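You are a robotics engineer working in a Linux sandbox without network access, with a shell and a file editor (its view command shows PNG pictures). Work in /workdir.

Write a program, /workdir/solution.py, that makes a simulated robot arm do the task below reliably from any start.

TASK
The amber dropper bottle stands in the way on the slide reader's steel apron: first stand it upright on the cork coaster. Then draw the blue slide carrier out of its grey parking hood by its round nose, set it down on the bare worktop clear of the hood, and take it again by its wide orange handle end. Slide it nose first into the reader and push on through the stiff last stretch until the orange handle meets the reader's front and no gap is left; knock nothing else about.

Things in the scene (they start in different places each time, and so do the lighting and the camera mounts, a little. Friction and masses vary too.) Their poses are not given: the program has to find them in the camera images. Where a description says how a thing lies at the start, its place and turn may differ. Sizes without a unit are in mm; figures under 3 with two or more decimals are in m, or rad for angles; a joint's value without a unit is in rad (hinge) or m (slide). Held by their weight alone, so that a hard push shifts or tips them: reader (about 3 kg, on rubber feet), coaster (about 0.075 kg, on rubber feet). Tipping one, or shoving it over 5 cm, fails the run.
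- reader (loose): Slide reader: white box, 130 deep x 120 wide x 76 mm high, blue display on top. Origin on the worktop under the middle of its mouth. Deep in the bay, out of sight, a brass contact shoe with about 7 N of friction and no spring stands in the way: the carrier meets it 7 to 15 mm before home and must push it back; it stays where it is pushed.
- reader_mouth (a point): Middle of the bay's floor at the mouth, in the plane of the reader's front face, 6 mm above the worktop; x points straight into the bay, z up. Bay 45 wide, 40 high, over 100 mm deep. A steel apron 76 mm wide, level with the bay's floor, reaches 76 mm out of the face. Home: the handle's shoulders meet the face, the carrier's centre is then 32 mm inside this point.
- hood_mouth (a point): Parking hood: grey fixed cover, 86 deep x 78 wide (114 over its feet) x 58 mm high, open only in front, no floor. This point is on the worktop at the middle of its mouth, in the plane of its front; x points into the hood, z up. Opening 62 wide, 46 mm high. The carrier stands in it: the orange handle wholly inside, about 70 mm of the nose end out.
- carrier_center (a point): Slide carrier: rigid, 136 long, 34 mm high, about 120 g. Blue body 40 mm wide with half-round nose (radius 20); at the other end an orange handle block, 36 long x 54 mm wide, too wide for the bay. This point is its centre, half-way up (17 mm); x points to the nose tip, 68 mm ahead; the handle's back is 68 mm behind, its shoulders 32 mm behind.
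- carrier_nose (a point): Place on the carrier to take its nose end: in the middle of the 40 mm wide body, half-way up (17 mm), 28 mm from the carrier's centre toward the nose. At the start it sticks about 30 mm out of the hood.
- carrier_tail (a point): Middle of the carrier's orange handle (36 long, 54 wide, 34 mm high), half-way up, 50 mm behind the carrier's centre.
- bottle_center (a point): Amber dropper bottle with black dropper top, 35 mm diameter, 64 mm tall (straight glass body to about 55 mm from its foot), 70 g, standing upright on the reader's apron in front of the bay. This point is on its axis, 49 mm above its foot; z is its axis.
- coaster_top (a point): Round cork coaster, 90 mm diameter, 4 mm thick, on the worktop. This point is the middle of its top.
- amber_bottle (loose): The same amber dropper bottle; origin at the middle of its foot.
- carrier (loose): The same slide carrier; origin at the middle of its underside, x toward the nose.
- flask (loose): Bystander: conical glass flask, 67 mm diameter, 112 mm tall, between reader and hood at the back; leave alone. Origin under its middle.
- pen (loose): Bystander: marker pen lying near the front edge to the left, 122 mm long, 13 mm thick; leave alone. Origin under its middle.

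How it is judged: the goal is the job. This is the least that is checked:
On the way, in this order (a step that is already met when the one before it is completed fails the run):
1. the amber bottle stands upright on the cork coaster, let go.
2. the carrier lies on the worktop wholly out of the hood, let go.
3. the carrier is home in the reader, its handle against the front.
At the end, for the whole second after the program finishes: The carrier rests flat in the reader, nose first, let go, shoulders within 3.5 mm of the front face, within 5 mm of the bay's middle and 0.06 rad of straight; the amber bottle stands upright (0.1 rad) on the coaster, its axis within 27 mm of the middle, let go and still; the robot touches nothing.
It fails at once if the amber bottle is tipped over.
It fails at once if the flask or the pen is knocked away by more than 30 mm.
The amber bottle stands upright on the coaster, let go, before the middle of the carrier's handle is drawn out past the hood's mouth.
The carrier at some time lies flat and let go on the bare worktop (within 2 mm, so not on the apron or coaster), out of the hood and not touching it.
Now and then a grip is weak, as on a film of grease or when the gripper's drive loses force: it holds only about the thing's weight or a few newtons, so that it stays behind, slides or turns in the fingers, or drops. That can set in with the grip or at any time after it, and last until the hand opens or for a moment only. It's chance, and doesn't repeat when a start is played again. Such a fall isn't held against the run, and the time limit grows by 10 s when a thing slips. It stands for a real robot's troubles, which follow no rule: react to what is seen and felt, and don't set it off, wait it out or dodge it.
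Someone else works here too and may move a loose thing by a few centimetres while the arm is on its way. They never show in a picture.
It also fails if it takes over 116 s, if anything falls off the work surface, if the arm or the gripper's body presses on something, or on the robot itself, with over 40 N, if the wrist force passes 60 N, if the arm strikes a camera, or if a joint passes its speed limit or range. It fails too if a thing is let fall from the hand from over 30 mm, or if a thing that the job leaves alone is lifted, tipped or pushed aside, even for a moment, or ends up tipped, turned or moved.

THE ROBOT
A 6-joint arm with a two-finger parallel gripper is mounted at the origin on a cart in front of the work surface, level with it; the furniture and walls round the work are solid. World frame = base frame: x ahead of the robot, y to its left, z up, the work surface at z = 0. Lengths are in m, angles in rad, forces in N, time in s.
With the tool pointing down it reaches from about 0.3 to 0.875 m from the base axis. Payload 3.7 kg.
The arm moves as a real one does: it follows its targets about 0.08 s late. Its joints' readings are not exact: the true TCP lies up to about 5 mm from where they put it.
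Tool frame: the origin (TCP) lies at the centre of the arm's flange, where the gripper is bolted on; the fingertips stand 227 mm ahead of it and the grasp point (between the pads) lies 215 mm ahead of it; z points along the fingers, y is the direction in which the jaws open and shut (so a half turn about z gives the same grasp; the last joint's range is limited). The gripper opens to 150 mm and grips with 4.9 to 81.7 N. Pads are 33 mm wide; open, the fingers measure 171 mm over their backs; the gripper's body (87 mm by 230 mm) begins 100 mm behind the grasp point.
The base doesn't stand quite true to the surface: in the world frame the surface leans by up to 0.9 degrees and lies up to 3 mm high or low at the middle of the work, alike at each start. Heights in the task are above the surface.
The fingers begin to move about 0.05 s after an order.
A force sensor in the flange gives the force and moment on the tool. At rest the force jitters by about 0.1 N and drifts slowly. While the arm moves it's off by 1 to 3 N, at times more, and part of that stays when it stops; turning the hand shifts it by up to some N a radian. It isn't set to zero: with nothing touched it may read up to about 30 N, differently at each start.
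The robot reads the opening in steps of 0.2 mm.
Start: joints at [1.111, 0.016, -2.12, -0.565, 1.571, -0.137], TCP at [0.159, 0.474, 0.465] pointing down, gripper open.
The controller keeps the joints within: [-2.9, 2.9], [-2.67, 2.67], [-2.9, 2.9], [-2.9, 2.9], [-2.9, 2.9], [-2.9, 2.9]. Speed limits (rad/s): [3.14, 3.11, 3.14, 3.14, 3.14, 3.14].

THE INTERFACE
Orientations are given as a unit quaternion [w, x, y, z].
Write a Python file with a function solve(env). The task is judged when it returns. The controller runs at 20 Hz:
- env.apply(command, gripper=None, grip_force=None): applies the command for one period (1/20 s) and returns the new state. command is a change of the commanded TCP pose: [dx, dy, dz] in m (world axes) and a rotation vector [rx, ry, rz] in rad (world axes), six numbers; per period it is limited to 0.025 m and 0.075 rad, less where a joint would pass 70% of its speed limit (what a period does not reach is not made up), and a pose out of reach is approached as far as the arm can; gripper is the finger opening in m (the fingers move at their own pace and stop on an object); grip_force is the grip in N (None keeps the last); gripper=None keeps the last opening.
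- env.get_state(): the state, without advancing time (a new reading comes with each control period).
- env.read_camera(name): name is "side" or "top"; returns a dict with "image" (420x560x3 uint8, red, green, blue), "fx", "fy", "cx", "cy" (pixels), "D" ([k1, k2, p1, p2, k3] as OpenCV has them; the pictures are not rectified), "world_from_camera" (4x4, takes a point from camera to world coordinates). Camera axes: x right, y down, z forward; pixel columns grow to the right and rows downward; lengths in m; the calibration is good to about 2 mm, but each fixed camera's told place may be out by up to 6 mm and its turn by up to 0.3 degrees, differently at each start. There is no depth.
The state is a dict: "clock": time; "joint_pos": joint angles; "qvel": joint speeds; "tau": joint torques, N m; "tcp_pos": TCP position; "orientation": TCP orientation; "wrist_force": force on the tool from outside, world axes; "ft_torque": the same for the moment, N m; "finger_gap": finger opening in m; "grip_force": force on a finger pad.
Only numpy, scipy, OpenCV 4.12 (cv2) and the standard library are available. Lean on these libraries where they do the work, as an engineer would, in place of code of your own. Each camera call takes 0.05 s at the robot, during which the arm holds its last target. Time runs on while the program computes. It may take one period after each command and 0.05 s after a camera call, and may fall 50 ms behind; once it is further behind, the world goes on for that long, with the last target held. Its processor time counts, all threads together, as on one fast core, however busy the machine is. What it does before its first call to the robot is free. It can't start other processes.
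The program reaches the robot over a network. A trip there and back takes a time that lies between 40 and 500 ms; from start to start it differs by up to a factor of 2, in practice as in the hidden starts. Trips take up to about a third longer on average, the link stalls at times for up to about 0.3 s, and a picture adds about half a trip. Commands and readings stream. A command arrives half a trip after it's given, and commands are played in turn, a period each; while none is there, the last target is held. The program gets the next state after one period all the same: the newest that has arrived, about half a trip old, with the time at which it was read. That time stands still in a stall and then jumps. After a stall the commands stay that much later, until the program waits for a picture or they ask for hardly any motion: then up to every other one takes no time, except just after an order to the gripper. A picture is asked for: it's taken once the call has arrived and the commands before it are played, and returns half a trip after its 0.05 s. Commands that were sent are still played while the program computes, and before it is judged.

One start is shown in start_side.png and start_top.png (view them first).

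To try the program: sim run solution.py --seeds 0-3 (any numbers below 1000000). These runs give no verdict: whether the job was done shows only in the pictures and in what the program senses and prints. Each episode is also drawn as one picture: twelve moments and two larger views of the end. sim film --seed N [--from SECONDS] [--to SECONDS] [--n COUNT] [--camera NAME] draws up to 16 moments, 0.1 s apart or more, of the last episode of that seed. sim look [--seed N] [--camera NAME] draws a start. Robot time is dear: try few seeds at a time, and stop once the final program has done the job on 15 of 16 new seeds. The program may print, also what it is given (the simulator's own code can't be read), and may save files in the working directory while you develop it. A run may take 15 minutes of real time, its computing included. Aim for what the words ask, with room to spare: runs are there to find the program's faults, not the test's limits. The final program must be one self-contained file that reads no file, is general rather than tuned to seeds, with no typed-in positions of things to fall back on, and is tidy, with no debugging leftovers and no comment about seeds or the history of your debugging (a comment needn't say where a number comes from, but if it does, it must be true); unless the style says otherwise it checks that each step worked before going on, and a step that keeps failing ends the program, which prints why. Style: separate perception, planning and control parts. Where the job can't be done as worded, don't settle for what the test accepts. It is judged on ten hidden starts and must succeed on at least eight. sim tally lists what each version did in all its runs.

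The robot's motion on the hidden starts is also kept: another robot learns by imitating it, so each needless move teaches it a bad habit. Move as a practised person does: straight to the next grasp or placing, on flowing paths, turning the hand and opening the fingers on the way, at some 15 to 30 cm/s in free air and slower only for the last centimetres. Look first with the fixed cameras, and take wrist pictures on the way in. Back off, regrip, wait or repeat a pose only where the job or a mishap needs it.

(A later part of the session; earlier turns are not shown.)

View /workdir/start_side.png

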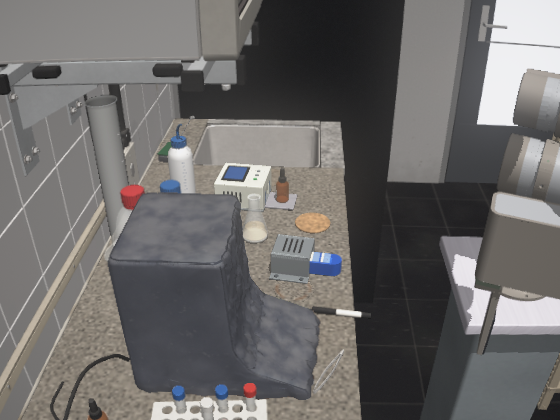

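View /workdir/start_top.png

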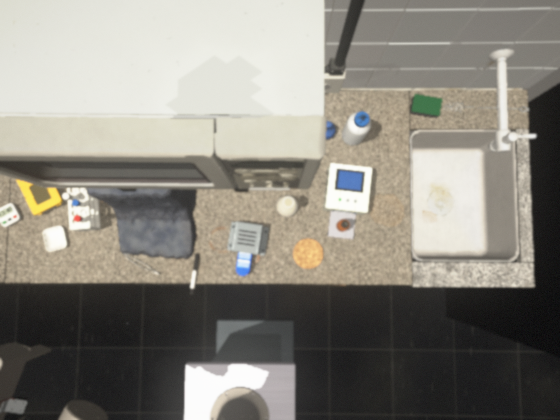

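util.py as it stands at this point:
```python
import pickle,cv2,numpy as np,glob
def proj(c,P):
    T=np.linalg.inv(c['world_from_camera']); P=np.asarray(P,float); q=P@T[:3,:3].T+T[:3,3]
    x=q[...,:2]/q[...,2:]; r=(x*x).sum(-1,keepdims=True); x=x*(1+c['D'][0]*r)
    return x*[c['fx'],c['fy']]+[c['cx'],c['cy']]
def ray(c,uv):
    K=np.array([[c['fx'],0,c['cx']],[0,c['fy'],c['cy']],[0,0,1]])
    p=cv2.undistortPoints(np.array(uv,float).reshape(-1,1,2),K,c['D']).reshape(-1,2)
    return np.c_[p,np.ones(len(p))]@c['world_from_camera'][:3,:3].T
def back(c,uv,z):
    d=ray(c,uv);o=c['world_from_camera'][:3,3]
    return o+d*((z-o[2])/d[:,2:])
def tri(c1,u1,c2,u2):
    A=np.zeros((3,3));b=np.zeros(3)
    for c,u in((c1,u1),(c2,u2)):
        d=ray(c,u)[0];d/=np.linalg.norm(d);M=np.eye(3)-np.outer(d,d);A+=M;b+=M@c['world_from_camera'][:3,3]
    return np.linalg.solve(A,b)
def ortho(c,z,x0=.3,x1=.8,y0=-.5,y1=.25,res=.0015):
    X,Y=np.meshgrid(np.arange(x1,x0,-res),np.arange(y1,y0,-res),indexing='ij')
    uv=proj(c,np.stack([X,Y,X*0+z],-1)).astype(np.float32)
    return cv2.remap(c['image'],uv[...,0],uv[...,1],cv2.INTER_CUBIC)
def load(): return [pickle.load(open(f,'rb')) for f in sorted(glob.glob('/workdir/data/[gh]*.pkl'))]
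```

```bash
mkdir -p /workdir/src; cd /workdir/src; cat > a_head.py <<'E'
"""Clear the slide reader's apron, then move the slide carrier from its hood into the reader.

Parts: geometry, perception (Scene), planning (Terrain and the plan_* functions),
control (Arm) and the job itself (Job).

All work is done in the worktop frame: the robot's frame levelled to the worktop.
A thing's pose is (x, y, z, yaw, pitch) of the middle of its underside (of its mouth for
reader and hood). The hand's pose is (x, y, z, yaw) of its grasp point, fingers down.
"""
from collections import namedtuple

import cv2
import numpy as np
from scipy import ndimage
from scipy.spatial.transform import Rotation

cv2.setNumThreads(1)

# ======================================================================================
# Geometry
# ======================================================================================

PERIOD = 0.05
TCP_TO_GRASP = 0.215
FINGERTIP = 0.012               # beyond the grasp point
PAD_HALF_WIDTH = 0.0165
FINGER_THICKNESS = 0.0105
PALM = 0.100                    # behind the grasp point
SHOULDER_OFFSET = 0.0682        # of the tool axis from the arm's plane
WRIST_RANGE = 2.84              # of the last joint, a little inside its limit

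APRON_TOP = 0.006
COASTER_TOP = 0.004
CARRIER_TIP = 0.068             # from its centre to either end
CARRIER_SHOULDER = -0.032
NOSE_OUT_OF_HOOD = 0.070

WORK_AREA = ((0.33, 0.80), (-0.55, 0.25))      # x and y limits of all searching

# The worktop's lean and height in the robot's frame are the same at each start.
WORLD_FROM_WORKTOP = np.eye(4)
WORLD_FROM_WORKTOP[:3, :3] = Rotation.from_rotvec([0.0, -0.008, 0.0]).as_matrix()
WORLD_FROM_WORKTOP[2, 3] = -0.0036
WORKTOP_FROM_WORLD = np.linalg.inv(WORLD_FROM_WORKTOP)


class Failure(Exception):
    """The job cannot go on; the message says why."""


def wrap(angle):
    return (angle + np.pi) % (2 * np.pi) - np.pi


def heading(yaw):
    return np.array([np.cos(yaw), np.sin(yaw)])


def rotation(yaw, pitch=0.0):
    c, s, cp, sp = np.cos(yaw), np.sin(yaw), np.cos(pitch), np.sin(pitch)
    return np.array([[c * cp, -s, c * sp], [s * cp, c, s * sp], [-sp, 0.0, cp]])


def to_worktop(pose, points):
    return np.asarray(points) @ rotation(*pose[3:]).T + pose[:3]


def to_local(pose, points):
    return (np.asarray(points) - pose[:3]) @ rotation(*pose[3:])


def shifted(pose, ahead=0.0, left=0.0, up=0.0):
    """The pose moved along its own level axes."""
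    pose = np.array(pose, float)
    pose[:3] += rotation(pose[3]) @ [ahead, left, up]
    return pose


def rectangle(x0, x1, half_width):
    return np.array([[x0, -half_width], [x1, -half_width], [x1, half_width], [x0, half_width]])


def circle(radius, count=20):
    return radius * heading(np.linspace(0, 2 * np.pi, count, endpoint=False)).T


def nosed(x0):
    """Outline of the carrier's blue body from x0 to its round tip."""
    arc = 0.020 * heading(np.linspace(-np.pi / 2, np.pi / 2, 11)).T + [CARRIER_TIP - 0.020, 0]
    return np.vstack([[x0, -0.020], arc, [x0, 0.020]])


def prism(outline, *heights):
    return np.vstack([np.c_[outline, np.full(len(outline), z)] for z in heights])


def arm_azimuth(xy):
    """The first joint's angle with the hand at xy."""
    x, y = np.asarray(xy)[..., 0], np.asarray(xy)[..., 1]
    return np.arctan2(y, x) - np.arcsin(SHOULDER_OFFSET / np.hypot(x, y))

E
cat > b_perc.py <<'E'

# ======================================================================================
# Perception
# ======================================================================================

# A part is a convex set of corners that stands out in one colour channel; a solid one
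# also hides what lies behind it.
Part = namedtuple("Part", "corners channel solid")

MODELS = {
    "reader": [
        Part(prism(rectangle(0.0, 0.130, 0.060), 0.002, 0.076), "grey", True),
        Part(prism(rectangle(-0.076, 0.0, 0.038), 0.003, APRON_TOP), "grey", False),
        Part(prism(rectangle(0.0, 0.130, 0.060), 0.076), "light", False),
        Part(prism(rectangle(0.058, 0.110, 0.034), 0.078), "blue", False),
    ],
    "hood": [
        Part(prism(rectangle(0.0, 0.086, 0.039), 0.0, 0.058), "grey", True),
        Part(prism(rectangle(0.0, 0.086, 0.057), 0.0, 0.004), "grey", False),
    ],
    "coaster": [Part(prism(circle(0.045, 32), 0.0, COASTER_TOP), "warm", False)],
    "bottle": [
        Part(np.vstack([prism(circle(0.0175), 0.0, 0.055), prism(circle(0.010), 0.062)]), "amber", True),
        Part(np.vstack([prism(circle(0.009), 0.062, 0.072), prism(circle(0.004), 0.090)]), "dark", True),
    ],
    "carrier": [
        Part(prism(nosed(CARRIER_SHOULDER), 0.0, 0.034), "blue", True),
        Part(prism(rectangle(-CARRIER_TIP, CARRIER_SHOULDER, 0.027), 0.0, 0.034), "warm", True),
    ],
    "flask": [Part(np.vstack([prism(circle(0.0335), 0.005), prism(circle(0.015), 0.080)]), "light", False)],
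    "hand": [
        Part(prism(rectangle(-0.027, 0.027, 0.115), 0.210), "light", False),
        Part(prism(rectangle(-0.027, 0.027, 0.115), 0.210), "grey", False),
    ],
}

# For each channel: the values between which a pixel comes to count as that colour, and
# the least step per pixel that counts as an edge.
CHANNELS = {
    "blue": (0.25, 0.50, 0.07),
    "grey": (0.04, 0.14, 0.025),
    "warm": (0.08, 0.25, 0.04),
    "amber": (0.12, 0.40, 0.04),
    "light": (0.03, 0.20, 0.05),
    "dark": (0.15, 0.50, 0.08),
}

Box = namedtuple("Box", "pose low high")


def box_around(pose, corners):
    return Box(pose, corners.min(0), corners.max(0))


def robot_boxes(hand, gap):
    """Gripper, wrist and forearm as boxes, for telling what they hide."""
    forearm = np.r_[hand[:3], arm_azimuth(hand[:2])]
    finger = prism(rectangle(-PAD_HALF_WIDTH, PAD_HALF_WIDTH, FINGER_THICKNESS / 2), -FINGERTIP, PALM)
    return [box_around(hand, prism(rectangle(-0.028, 0.028, 0.115), 0.09, 0.205)),
            box_around(hand, prism(rectangle(-0.075, 0.0, 0.016), 0.10, 0.15)),
            box_around(forearm, prism(rectangle(-0.045, 0.033, 0.033), 0.21, 0.35)),
            box_around(forearm, prism(rectangle(-0.35, 0.0, 0.035), 0.235, 0.31)),
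            *(box_around(hand, finger + [0, side * (gap + FINGER_THICKNESS) / 2, 0]) for side in (-1, 1))]


def hidden_by(box, eye, points, margin):
    """Which points' lines of sight cross the box, grown by the margin."""
    origin = to_local(box.pose, eye)
    rays = to_local(box.pose, points) - origin + 1e-12
    a, b = (box.low - margin - origin) / rays, (box.high + margin - origin) / rays
    return np.minimum(a, b).max(1) < np.minimum(np.maximum(a, b).min(1), 1.0)


def box_corners(box):
    unit = np.array(list(np.ndindex(2, 2, 2)))
    return to_worktop(box.pose, box.low + unit * (box.high - box.low))


def fill_hull(image, pixels, value=1):
    cv2.fillConvexPoly(image, cv2.convexHull(np.round(pixels * 16).astype(np.int32)), value, shift=4)


def sample(image, pixels, border=0):
    pixels = pixels.astype(np.float32)
    return cv2.remap(image, pixels[..., 0], pixels[..., 1], cv2.INTER_LINEAR, borderValue=border)


def grid(x_range, y_range, step):
    xs, ys = np.arange(*x_range, step), np.arange(*y_range, step)
    return np.stack(np.meshgrid(xs, ys, indexing="ij"), -1)


def at_height(xy, z):
    return np.concatenate([xy, np.full((*xy.shape[:-1], 1), z)], -1)


class Picture:
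    """One camera image, as colour channels measured against the worktop's own colour."""

    def __init__(self, name, shot, worktop_colour=None):
        self.name = name
        self.focal = np.array([shot["fx"], shot["fy"]])
        self.centre = np.array([shot["cx"], shot["cy"]])
        self.radial = np.asarray(shot["D"])[[0, 1, 4]]
        self.tangential = np.asarray(shot["D"])[[2, 3]]
        self.told_pose = WORKTOP_FROM_WORLD @ shot["world_from_camera"]
        self.correct(np.zeros(6))
        colour = cv2.log(shot["image"].astype(np.float32) + 8)
        self.shape = colour.shape[:2]
        if worktop_colour is None:
            patch = sample(colour, self.project(at_height(grid((0.40, 0.56), (-0.45, 0.10), 0.005), 0.0)))
            worktop_colour = np.median(patch.reshape(-1, 3), axis=0)
        self.worktop_colour = worktop_colour
        red, green, blue = (c - w for c, w in zip(cv2.split(colour), worktop_colour))
        cool, light = blue - red, (red + green + blue) / 3
        self.channels = {"blue": cool, "grey": np.clip(cool, -0.05, 0.25), "warm": -cool,
                         "amber": red - green, "light": light, "dark": -light}

    def correct(self, error):
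        """Apply a correction (shift, rotation vector) to the told camera pose."""
        self.eye = self.told_pose[:3, 3] + error[:3]
        self.axes = cv2.Rodrigues(error[3:])[0] @ self.told_pose[:3, :3]

    def project(self, points):
        ray = (points - self.eye) @ self.axes
        xy = ray[..., :2] / ray[..., 2:]
        r2 = (xy * xy).sum(-1, keepdims=True)
        k1, k2, k3 = self.radial
        p = self.tangential[::-1]
        xy = xy * (1 + r2 * (k1 + r2 * (k2 + r2 * k3)) + 2 * (xy @ p)[..., None]) + r2 * p
        return xy * self.focal + self.centre

    def cover(self, corner_sets, grow):
        """Mask of the pixels covered by convex bodies."""
        mask = np.zeros(self.shape, np.uint8)
        for corners in corner_sets:
            fill_hull(mask, self.project(corners))
        return cv2.dilate(mask, None, iterations=grow) > 0

    def votes(self, channel, unknown):
        """+1 where a pixel has the colour, -1 where it has not, 0 where that is unknown."""
        low, high, _ = CHANNELS[channel]
        votes = np.clip((2 * self.channels[channel] - (low + high)) / (high - low), -1, 1)
        votes[unknown] = 0
        return votes

    def match(self, parts, poses, places, unknown):
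        """How well colour blobs shaped like the parts fit, from -1 to 1.

        Each pose is tried shifted by each of the xy offsets in `places`.
        """
        anchor = np.mean([to_worktop(poses[0], part.corners).mean(0) for part in parts], axis=0)
        origin = self.project(anchor)
        spots = self.project(anchor + at_height(places, 0.0))
        outlines = [[self.project(to_worktop(pose, part.corners)) - origin for part in parts] for pose in poses]
        reach = int(max(np.abs(outline).max() for pose in outlines for outline in pose)) + 5
        corner = np.maximum(spots.reshape(-1, 2).min(0).astype(int) - reach - 1, 0)
        end = spots.reshape(-1, 2).max(0).astype(int) + reach + 2
        window = np.s_[corner[1]:end[1], corner[0]:end[0]]
        votes = {part.channel: self.votes(part.channel, unknown)[window] for part in parts}
        scores = []
        for pose_outlines in outlines:
            total = weight = 0.0
            for channel in votes:
                inside = np.zeros((2 * reach + 1,) * 2, np.float32)
                for part, outline in zip(parts, pose_outlines):
                    if part.channel == channel:
                        fill_hull(inside, outline + reach)
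                rim = cv2.dilate(inside, None, iterations=3) - inside
                template = inside - rim * (inside.sum() / rim.sum())
                total += cv2.filter2D(votes[channel], -1, template, borderType=cv2.BORDER_CONSTANT)
                weight += 2 * inside.sum()
            scores.append(sample(total / weight, spots - corner))
        return np.array(scores)

    def outline(self, corners):
        """Points along the silhouette of a convex body, with their outward image normals."""
        pixels = self.project(corners)
        hull = cv2.convexHull(pixels.astype(np.float32), returnPoints=False).ravel()
        loop = np.r_[hull, hull[0]]
        sides = np.diff(pixels[loop], axis=0)
        lengths = np.linalg.norm(sides, axis=1)
        ends = np.r_[0, np.cumsum(lengths)]
        along = np.arange(0.5, ends[-1], 2.0)
        side = np.searchsorted(ends, along) - 1
        points = np.column_stack([np.interp(along, ends, corners[loop, axis]) for axis in range(3)])
        return points, sides[side, ::-1] * [1, -1] / lengths[side, None]

    def find_edges(self, points, normals, channel, reach):
        """Distance in pixels along each normal to where the channel falls most steeply."""
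        steps = np.arange(-reach - 1.0, reach + 1.01, 0.5)
        lines = self.project(points)[:, None] + steps[:, None] * normals[:, None]
        profile = sample(self.channels[channel], lines)
        fall = -ndimage.gaussian_filter1d(profile, 1.3, axis=1, order=1, mode="nearest") * 2
        rows, peak = np.arange(len(points)), fall[:, 2:-2].argmax(1) + 2
        before, top, after = (fall[rows, peak + k] for k in (-1, 0, 1))
        found = (top > CHANNELS[channel][2]) & (top >= before) & (top >= after)
        return steps[peak] + 0.25 * (after - before) / np.maximum(2 * top - before - after, 1e-6), found


class Scene:
    """Joint estimate of the things' poses and of both cameras' mounting errors.

    An iterated Kalman filter fits the models' silhouettes to edges in the pictures. The
    hand is one of the models, so the cameras become calibrated to the arm as it works.
    """

    CAMERAS = ("side", "top")
    THINGS = ("hand", "reader", "hood", "coaster", "bottle", "carrier")
    EDGE_SIGMA = 1.2        # pixels; generous, as neighbouring edge points err together

    def __init__(self):
        sizes = [6] * len(self.CAMERAS) + [5] * len(self.THINGS)
        ends = np.cumsum(sizes)
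        self.slot = {name: slice(end - size, end)
                     for name, size, end in zip(self.CAMERAS + self.THINGS, sizes, ends)}
        self.state = np.zeros(ends[-1])
        self.covariance = np.eye(ends[-1]) * 0.004 ** 2
        self.known = []
        self.colours = {}
        self.pictures = []
        self.robot = []
        self.flask = self.clutter = self.front_edge = None

    def __getitem__(self, name):
        return self.state[self.slot[name]].copy()

    def place(self, name, pose, sigma=(0.01, 0.01, 0.001, 0.1, 0.002)):
        """Restart a thing's estimate; sigma is along its own axes."""
        slot = self.slot[name]
        axes = np.eye(5)
        axes[:3, :3] = rotation(pose[3])
        self.state[slot] = np.r_[pose, 0.0][:5]
        self.covariance[slot, :] = self.covariance[:, slot] = 0
        self.covariance[slot, slot] = axes @ np.diag(np.square(sigma)) @ axes.T
        if name not in self.known:
            self.known.append(name)

    def bodies(self, names, solid_only=False):
        return [to_worktop(self[name], part.corners) for name in names for part in MODELS[name]
                if part.solid or not solid_only]

    def show(self, shots, hand, gap):
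        """Take in new pictures, made with the hand at the given pose."""
        self.pictures = [Picture(name, shot, self.colours.get(name)) for name, shot in shots.items()]
        for picture in self.pictures:
            self.colours[picture.name] = picture.worktop_colour
            picture.correct(self[picture.name])
        self.robot = robot_boxes(hand, gap)
        self.place("hand", hand, (0.001, 0.001, 0.002, 0.004, 0.003))
        drift = np.zeros(len(self.state))       # the arm's own error changes as it moves
        for name in self.CAMERAS:
            drift[self.slot[name]][:3] = 0.0007
        self.covariance += np.diag(drift ** 2)

    def match(self, parts, poses, places, behind=(), pictures=None):
        """Scores of Picture.match, summed over the pictures."""
        screens = [box_corners(box) for box in self.robot] + self.bodies(behind, solid_only=True)
        return sum(picture.match(parts, poses, places, picture.cover(screens, 1))
                   for picture in pictures or self.pictures)

    def search(self, parts, poses, places, behind=(), pictures=None):
        """The best fitting pose and its score."""
        scores = self.match(parts, poses, places, behind, pictures)
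        which, i, j = np.unravel_index(scores.argmax(), scores.shape)
        return poses[which] + np.r_[places[i, j], 0, 0, 0], scores.max()

    def refine(self, names, reaches=(4, 3, 2, 2)):
        """Fit the named things and the cameras to the edges in the current pictures."""
        prior, information = self.state.copy(), np.linalg.inv(self.covariance)
        for reach in reaches:
            rows, offsets = zip(*(self.edges(picture, name, reach) for picture in self.pictures for name in names))
            rows, offsets = np.vstack(rows), np.concatenate(offsets)
            step = np.zeros_like(prior)
            for scale in (reach, reach / 2, reach / 4):
                weights = 1 / (1 + ((offsets - rows @ step) / scale) ** 2) ** 2 / self.EDGE_SIGMA ** 2
                normal = information + rows.T @ (rows * weights[:, None])
                step = np.linalg.solve(normal, rows.T @ (weights * offsets) + information @ (prior - self.state))
            self.state += step
            for picture in self.pictures:
                picture.correct(self[picture.name])
        self.covariance = np.linalg.inv(normal)

    def edges(self, picture, name, reach):
        """One thing's edge offsets in one picture, and their derivatives by the state."""
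        pose, parts = self[name], MODELS[name]
        outlines = [picture.outline(to_worktop(pose, part.corners)) for part in parts]
        owner = np.concatenate([np.full(len(points), k) for k, (points, _) in enumerate(outlines)])
        points, normals = (np.vstack(column) for column in zip(*outlines))
        offsets, usable = (np.concatenate(column) for column in zip(*(
            picture.find_edges(*outline, part.channel, reach) for outline, part in zip(outlines, parts))))
        for box in self.robot:
            usable &= ~hidden_by(box, picture.eye, points, 0.004)
        for other in self.known:
            for k, part in enumerate(MODELS[other]):
                if part.solid:
                    own = other == name
                    hidden = hidden_by(box_around(self[other], part.corners), picture.eye, points,
                                       -0.001 if own else 0.003)
                    usable &= ~hidden | (own & (owner == k))
        points, normals = points[usable], normals[usable]
        nudged = picture.project(points[:, None] + 1e-4 * np.eye(3)) - picture.project(points)[:, None]
        slope = np.einsum("nij,nj->ni", nudged, normals) / 1e-4
        turn = np.cross(points - pose[:3], slope)
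        rows = np.zeros((len(points), len(self.state)))
        rows[:, self.slot[name]] = np.c_[slope, turn[:, 2], turn @ rotation(pose[3])[:, 1]]
        rows[:, self.slot[picture.name]] = -np.c_[slope, np.cross(points - picture.eye, slope)]
        return rows, offsets[usable]

    def survey(self):
        """Find everything in the first pair of pictures."""
        top = [picture for picture in self.pictures if picture.name == "top"]
        middle = np.mean(WORK_AREA, axis=1)
        everywhere = grid(*WORK_AREA, 0.003) - middle

        def find(name, parts, yaws, least, centre=middle, places=everywhere, z=0.0, behind=()):
            poses = [np.r_[centre, z, yaw, 0.0] for yaw in yaws]
            pose, score = self.search(parts, poses, places, behind, top)
            if score < least:
                raise Failure(f"cannot find the {name}")
            return pose

        facing_robot = np.arange(-0.9, 0.91, 0.1)
        self.place("reader", find("reader", MODELS["reader"][1:], facing_robot, 0.3))
        self.place("coaster", find("coaster", MODELS["coaster"], [0.0], 0.4))
        self.place("bottle", find("bottle", MODELS["bottle"], [0.0], 0.2, shifted(self["reader"], -0.04)[:2],
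                                  grid((-0.06, 0.06), (-0.06, 0.06), 0.002), APRON_TOP))
        nose = Part(prism(nosed(0.0) * [-1, 1], 0.0, 0.034), "blue", True)
        self.place("hood", find("carrier in its hood", [MODELS["hood"][1], nose], facing_robot, 0.2,
                                behind=["reader"]))
        self.place("carrier", shifted(self["hood"], CARRIER_TIP - NOSE_OUT_OF_HOOD) + [0, 0, 0, np.pi, 0])
        self.refine(self.THINGS[1:], (7, 5, 3, 2, 2))
        self.map_surroundings(top[0], everywhere, middle)

    def map_surroundings(self, top, everywhere, middle):
        """Find the worktop's front edge, the flask, and whatever else is not bare worktop."""
        explained = top.cover(self.bodies(self.THINGS[1:]), 3)
        scores = top.match(MODELS["flask"], [np.r_[middle, 0, 0, 0]], everywhere, explained)[0]
        if scores.max() > 0.3:      # otherwise it stands out of sight, behind the work
            self.flask = middle + everywhere[np.unravel_index(scores.argmax(), scores.shape)]
        places = grid(*WORK_AREA, 0.002)
        pixels = top.project(at_height(places, 0.0))
        light, cool = (sample(cv2.blur(top.channels[c], (2, 2)), pixels + 0.5) for c in ("light", "blue"))
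        self.front_edge = np.median(places[(light > -0.5).argmax(0), 0, 0])
        odd = (cool > 0.10) | (light < -0.9) | (light > 0.3)
        odd &= (places[..., 0] > self.front_edge + 0.006) | (light > 0.1)
        odd &= sample(explained.astype(np.uint8), pixels) == 0
        self.clutter = places[ndimage.binary_opening(odd, np.ones((3, 3)))]
E
cd ..; cat > tp.py <<'E'
import sys,time;from util import *
import util
exec(open('src/a_head.py').read()+open('src/b_perc.py').read())
np.set_printoptions(precision=3,suppress=True,linewidth=200)
def draw(sc,shots,names=None,k=4):
    out=[]
    for p in sc.pictures:
        o=np.array([190,145]) if p.name=='side' else np.array([185,160])
        im=cv2.resize(shots[p.name]['image'][o[1]:o[1]+160,o[0]:o[0]+225],None,fx=k,fy=k,interpolation=cv2.INTER_CUBIC)
        f=lambda P:((p.project(P)-o+.5)*k-.5)
        for c in sc.bodies(names or sc.known):
            cv2.polylines(im,[cv2.convexHull((f(c)*16).astype(np.int32))],True,(255,0,255),1,cv2.LINE_AA,4)
        if sc.flask is not None: cv2.polylines(im,[f(prism(circle(.0335)+sc.flask,0)).astype(np.int32)],True,(0,255,0),1)
        if p.name=='top':
            for u in f(at_height(sc.clutter[::3],0)).astype(int): cv2.circle(im,tuple(u.tolist()),0,(255,0,0))
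        out.append(im)
    return np.hstack(out)
if __name__=='__main__':
  ims=[];S=[]
  for d in load():
    shots={n:d[n][0] for n in('side','top')}
    t=time.process_time();sc=Scene();sc.show(shots,np.array([.158,.474,.25,1.25]),.15);sc.survey();t=time.process_time()-t
    rel=to_local(sc['hood'],sc['carrier'][:3])
    print('%.2f'%t,sc['reader'],sc['hood'],'rel',rel*1e3,'%.3f'%wrap(sc['carrier'][3]-np.pi-sc['hood'][3]),'b',to_local(sc['reader'],sc['bottle'][:3])*1e3,sc.flask,'%.3f'%sc.front_edge)
    ims.append(draw(sc,shots));S.append(sc)
  for n in('side','top'): print(n,np.mean([s[n] for s in S],0)*1e3,np.std([s[n] for s in S],0)*1e3)
  cv2.imwrite('v.png',np.vstack([ims[i] for i in(1,6,11)])[...,::-1])
  cv2.imwrite('w.png',cv2.resize(np.vstack([np.hstack([m[:,900:] for m in ims[i:i+4]]) for i in(0,4,8,12)]),None,fx=.55,fy=.55,interpolation=cv2.INTER_AREA)[...,::-1])
  # mean edge offsets by part and local direction
  for n in Scene.THINGS[1:]:
    for k,part in enumerate(MODELS[n]):
      for ci in(0,1):
        acc={}
        for sc in S:
            p=sc.pictures[ci];pts,nr=p.outline(to_worktop(sc[n],part.corners));o,f=p.find_edges(pts,nr,part.channel,2)
            d=np.round(np.arctan2(nr[:,1],nr[:,0])/(np.pi/2)).astype(int)%4
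            for a in range(4): acc.setdefault('RDLU'[a],[]).extend(o[f&(d==a)])
        print(n,k,p.name,{a:(round(float(np.median(v)),2),len(v)//16) for a,v in acc.items() if v})
E
OMP_NUM_THREADS=1 python3 tp.py
```

View /workdir/v.png

View /workdir/w.png

```text
2.19 [ 0.564 -0.298 -0.     0.075 -0.   ] [ 0.491 -0.005  0.    -0.044 -0.   ] rel [ 0.639 -2.151  0.181] -0.038 b [-45.229   5.009   6.188] [ 0.762 -0.208] 0.378
1.91 [ 0.482 -0.294 -0.    -0.35   0.   ] [ 0.479  0.014 -0.     0.114  0.   ] rel [ 0.121  0.521 -0.054] -0.024 b [-33.7   -14.782   6.465] [ 0.699 -0.244] 0.384
1.89 [ 0.588 -0.297 -0.     0.005  0.   ] [ 0.471 -0.001 -0.     0.234  0.   ] rel [-3.641 -0.281  0.203] -0.006 b [-36.336 -13.371   6.376] [ 0.75  -0.523] 0.388
1.76 [ 0.586 -0.301 -0.    -0.005 -0.   ] [ 0.605  0.046 -0.    -0.068  0.   ] rel [-4.959  0.268  0.202] -0.010 b [-48.047  -8.36    6.106] [ 0.744 -0.529] 0.380
1.75 [ 0.575 -0.32  -0.    -0.227 -0.   ] [ 0.514 -0.038 -0.    -0.229 -0.   ] rel [-4.013 -0.028  0.278] -0.040 b [-42.71   10.689   6.253] [ 0.744 -0.526] 0.382
1.82 [ 0.538 -0.274 -0.     0.033  0.   ] [ 0.602  0.039 -0.     0.112  0.   ] rel [-0.187  0.688  0.383] -0.009 b [-39.166   2.672   6.429] [ 0.6   -0.109] 0.380
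1.80 [ 0.635 -0.283  0.    -0.343 -0.   ] [ 0.519 -0.015 -0.    -0.184 -0.   ] rel [ 4.166 -0.509  0.177] -0.013 b [-39.468  -7.529   5.818] [ 0.645 -0.16 ] 0.378
1.83 [ 0.49  -0.36  -0.    -0.332 -0.   ] [ 0.502  0.049 -0.001 -0.074 -0.   ] rel [-0.636  1.36   0.914] 0.003 b [-40.158  10.646   6.251] [ 0.417 -0.547] 0.380
1.74 [ 0.496 -0.303 -0.    -0.263 -0.   ] [ 0.481  0.026 -0.     0.22   0.   ] rel [-3.536  0.541  0.275] -0.014 b [-48.369   6.105   6.099] [ 0.744 -0.52 ] 0.382
1.78 [ 0.543 -0.251  0.    -0.183 -0.   ] [ 0.477  0.049 -0.    -0.08   0.   ] rel [ 1.504 -0.268  0.442] 0.001 b [-51.717   8.319   5.68 ] [ 0.576 -0.109] 0.382
1.80 [ 0.619 -0.359  0.    -0.336 -0.   ] [ 0.513  0.045 -0.    -0.245 -0.   ] rel [-3.505 -1.693  0.257] -0.026 b [-37.708  -8.745   6.078] [ 0.675 -0.202] 0.388
1.80 [ 0.577 -0.354 -0.    -0.287 -0.   ] [ 0.612 -0.149 -0.     0.162  0.   ] rel [-1.582 -2.124  0.045] -0.041 b [-39.756   5.07    6.118] [ 0.705 -0.265] 0.380
1.84 [ 0.55  -0.275 -0.    -0.103  0.   ] [ 0.53  -0.071 -0.    -0.087 -0.   ] rel [-4.659 -0.067  0.191] -0.027 b [-37.015  -3.529   6.231] [ 0.753 -0.52 ] 0.384
1.69 [ 0.57  -0.26   0.001 -0.092 -0.   ] [ 0.469  0.004 -0.    -0.172  0.   ] rel [ 1.774 -0.706  0.357] -0.006 b [-42.077  -8.924   5.491] [ 0.552 -0.133] 0.382
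2.73 [ 0.498 -0.328 -0.    -0.25  -0.   ] [ 0.536  0.028 -0.     0.162  0.   ] rel [ 2.43  -0.685  0.558] -0.029 b [-46.977  -2.786   6.024] [ 0.753 -0.523] 0.384
1.99 [ 0.518 -0.387 -0.    -0.315  0.   ] [ 0.463  0.025 -0.    -0.167  0.   ] rel [4.229 0.454 0.254] 0.004 b [-42.209   7.092   6.191] [ 0.741 -0.523] 0.378
side [-0.175  1.517  1.197  0.355 -0.058 -0.873] [1.711 1.484 1.511 2.103 1.803 2.032]
top [ 0.268 -0.491 -4.881  0.118  0.072  0.517] [0.527 0.474 0.87  0.666 0.624 1.395]
reader 0 side {'R': (-0.3, 15), 'D': (0.06, 17), 'L': (-0.26, 12), 'U': (0.04, 10)}
reader 0 top {'R': (0.14, 22), 'D': (-0.49, 9), 'L': (-0.22, 22), 'U': (0.04, 21)}
reader 1 side {'R': (0.09, 8), 'D': (0.49, 13), 'L': (1.01, 3), 'U': (0.27, 8)}
reader 1 top {'R': (0.51, 12), 'D': (0.55, 13), 'L': (0.48, 12), 'U': (1.28, 1)}
reader 2 side {'R': (0.06, 11), 'D': (0.35, 22), 'L': (-0.09, 8), 'U': (0.08, 25)}
reader 2 top {'R': (0.27, 22), 'D': (0.43, 21), 'L': (0.66, 23), 'U': (0.15, 21)}
reader 3 side {'R': (-0.65, 6), 'D': (-0.19, 10), 'L': (0.7, 5), 'U': (0.6, 10)}
reader 3 top {'R': (0.11, 9), 'D': (-0.21, 12), 'L': (0.31, 9), 'U': (0.03, 12)}
hood 0 side {'R': (-0.38, 11), 'D': (1.22, 0), 'L': (-0.24, 15), 'U': (-0.34, 16)}
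hood 0 top {'R': (-0.45, 1), 'D': (-0.17, 6), 'L': (0.19, 0), 'U': (-0.01, 11)}
hood 1 side {'R': (-0.37, 6), 'D': (-0.27, 12), 'L': (-0.02, 5), 'U': (0.49, 1)}
hood 1 top {'R': (0.15, 13), 'D': (-0.02, 11), 'L': (0.09, 13), 'U': (1.4, 15)}
coaster 0 side {'R': (-0.02, 6), 'D': (-0.15, 14), 'L': (-0.08, 5), 'U': (-0.0, 17)}
coaster 0 top {'R': (0.1, 11), 'D': (0.2, 11), 'L': (0.26, 12), 'U': (0.16, 12)}
bottle 0 side {'R': (-0.53, 10), 'D': (-0.86, 6), 'L': (-0.48, 10), 'U': (-1.54, 2)}
bottle 0 top {'R': (-1.37, 4), 'D': (-0.98, 6), 'L': (-0.54, 4), 'U': (-1.04, 6)}
bottle 1 side {'R': (0.16, 5), 'D': (1.09, 3), 'L': (0.07, 5), 'U': (0.91, 1)}
bottle 1 top {'R': (-0.01, 2), 'D': (1.15, 2), 'L': (0.49, 2), 'U': (0.66, 3)}
carrier 0 side {'R': (0.0, 9), 'D': (-0.23, 15), 'U': (-0.26, 14)}
carrier 0 top {'R': (0.1, 11), 'D': (0.11, 5), 'L': (0.46, 11)}
carrier 1 side {'D': (0.28, 0)}
carrier 1 top {}
```

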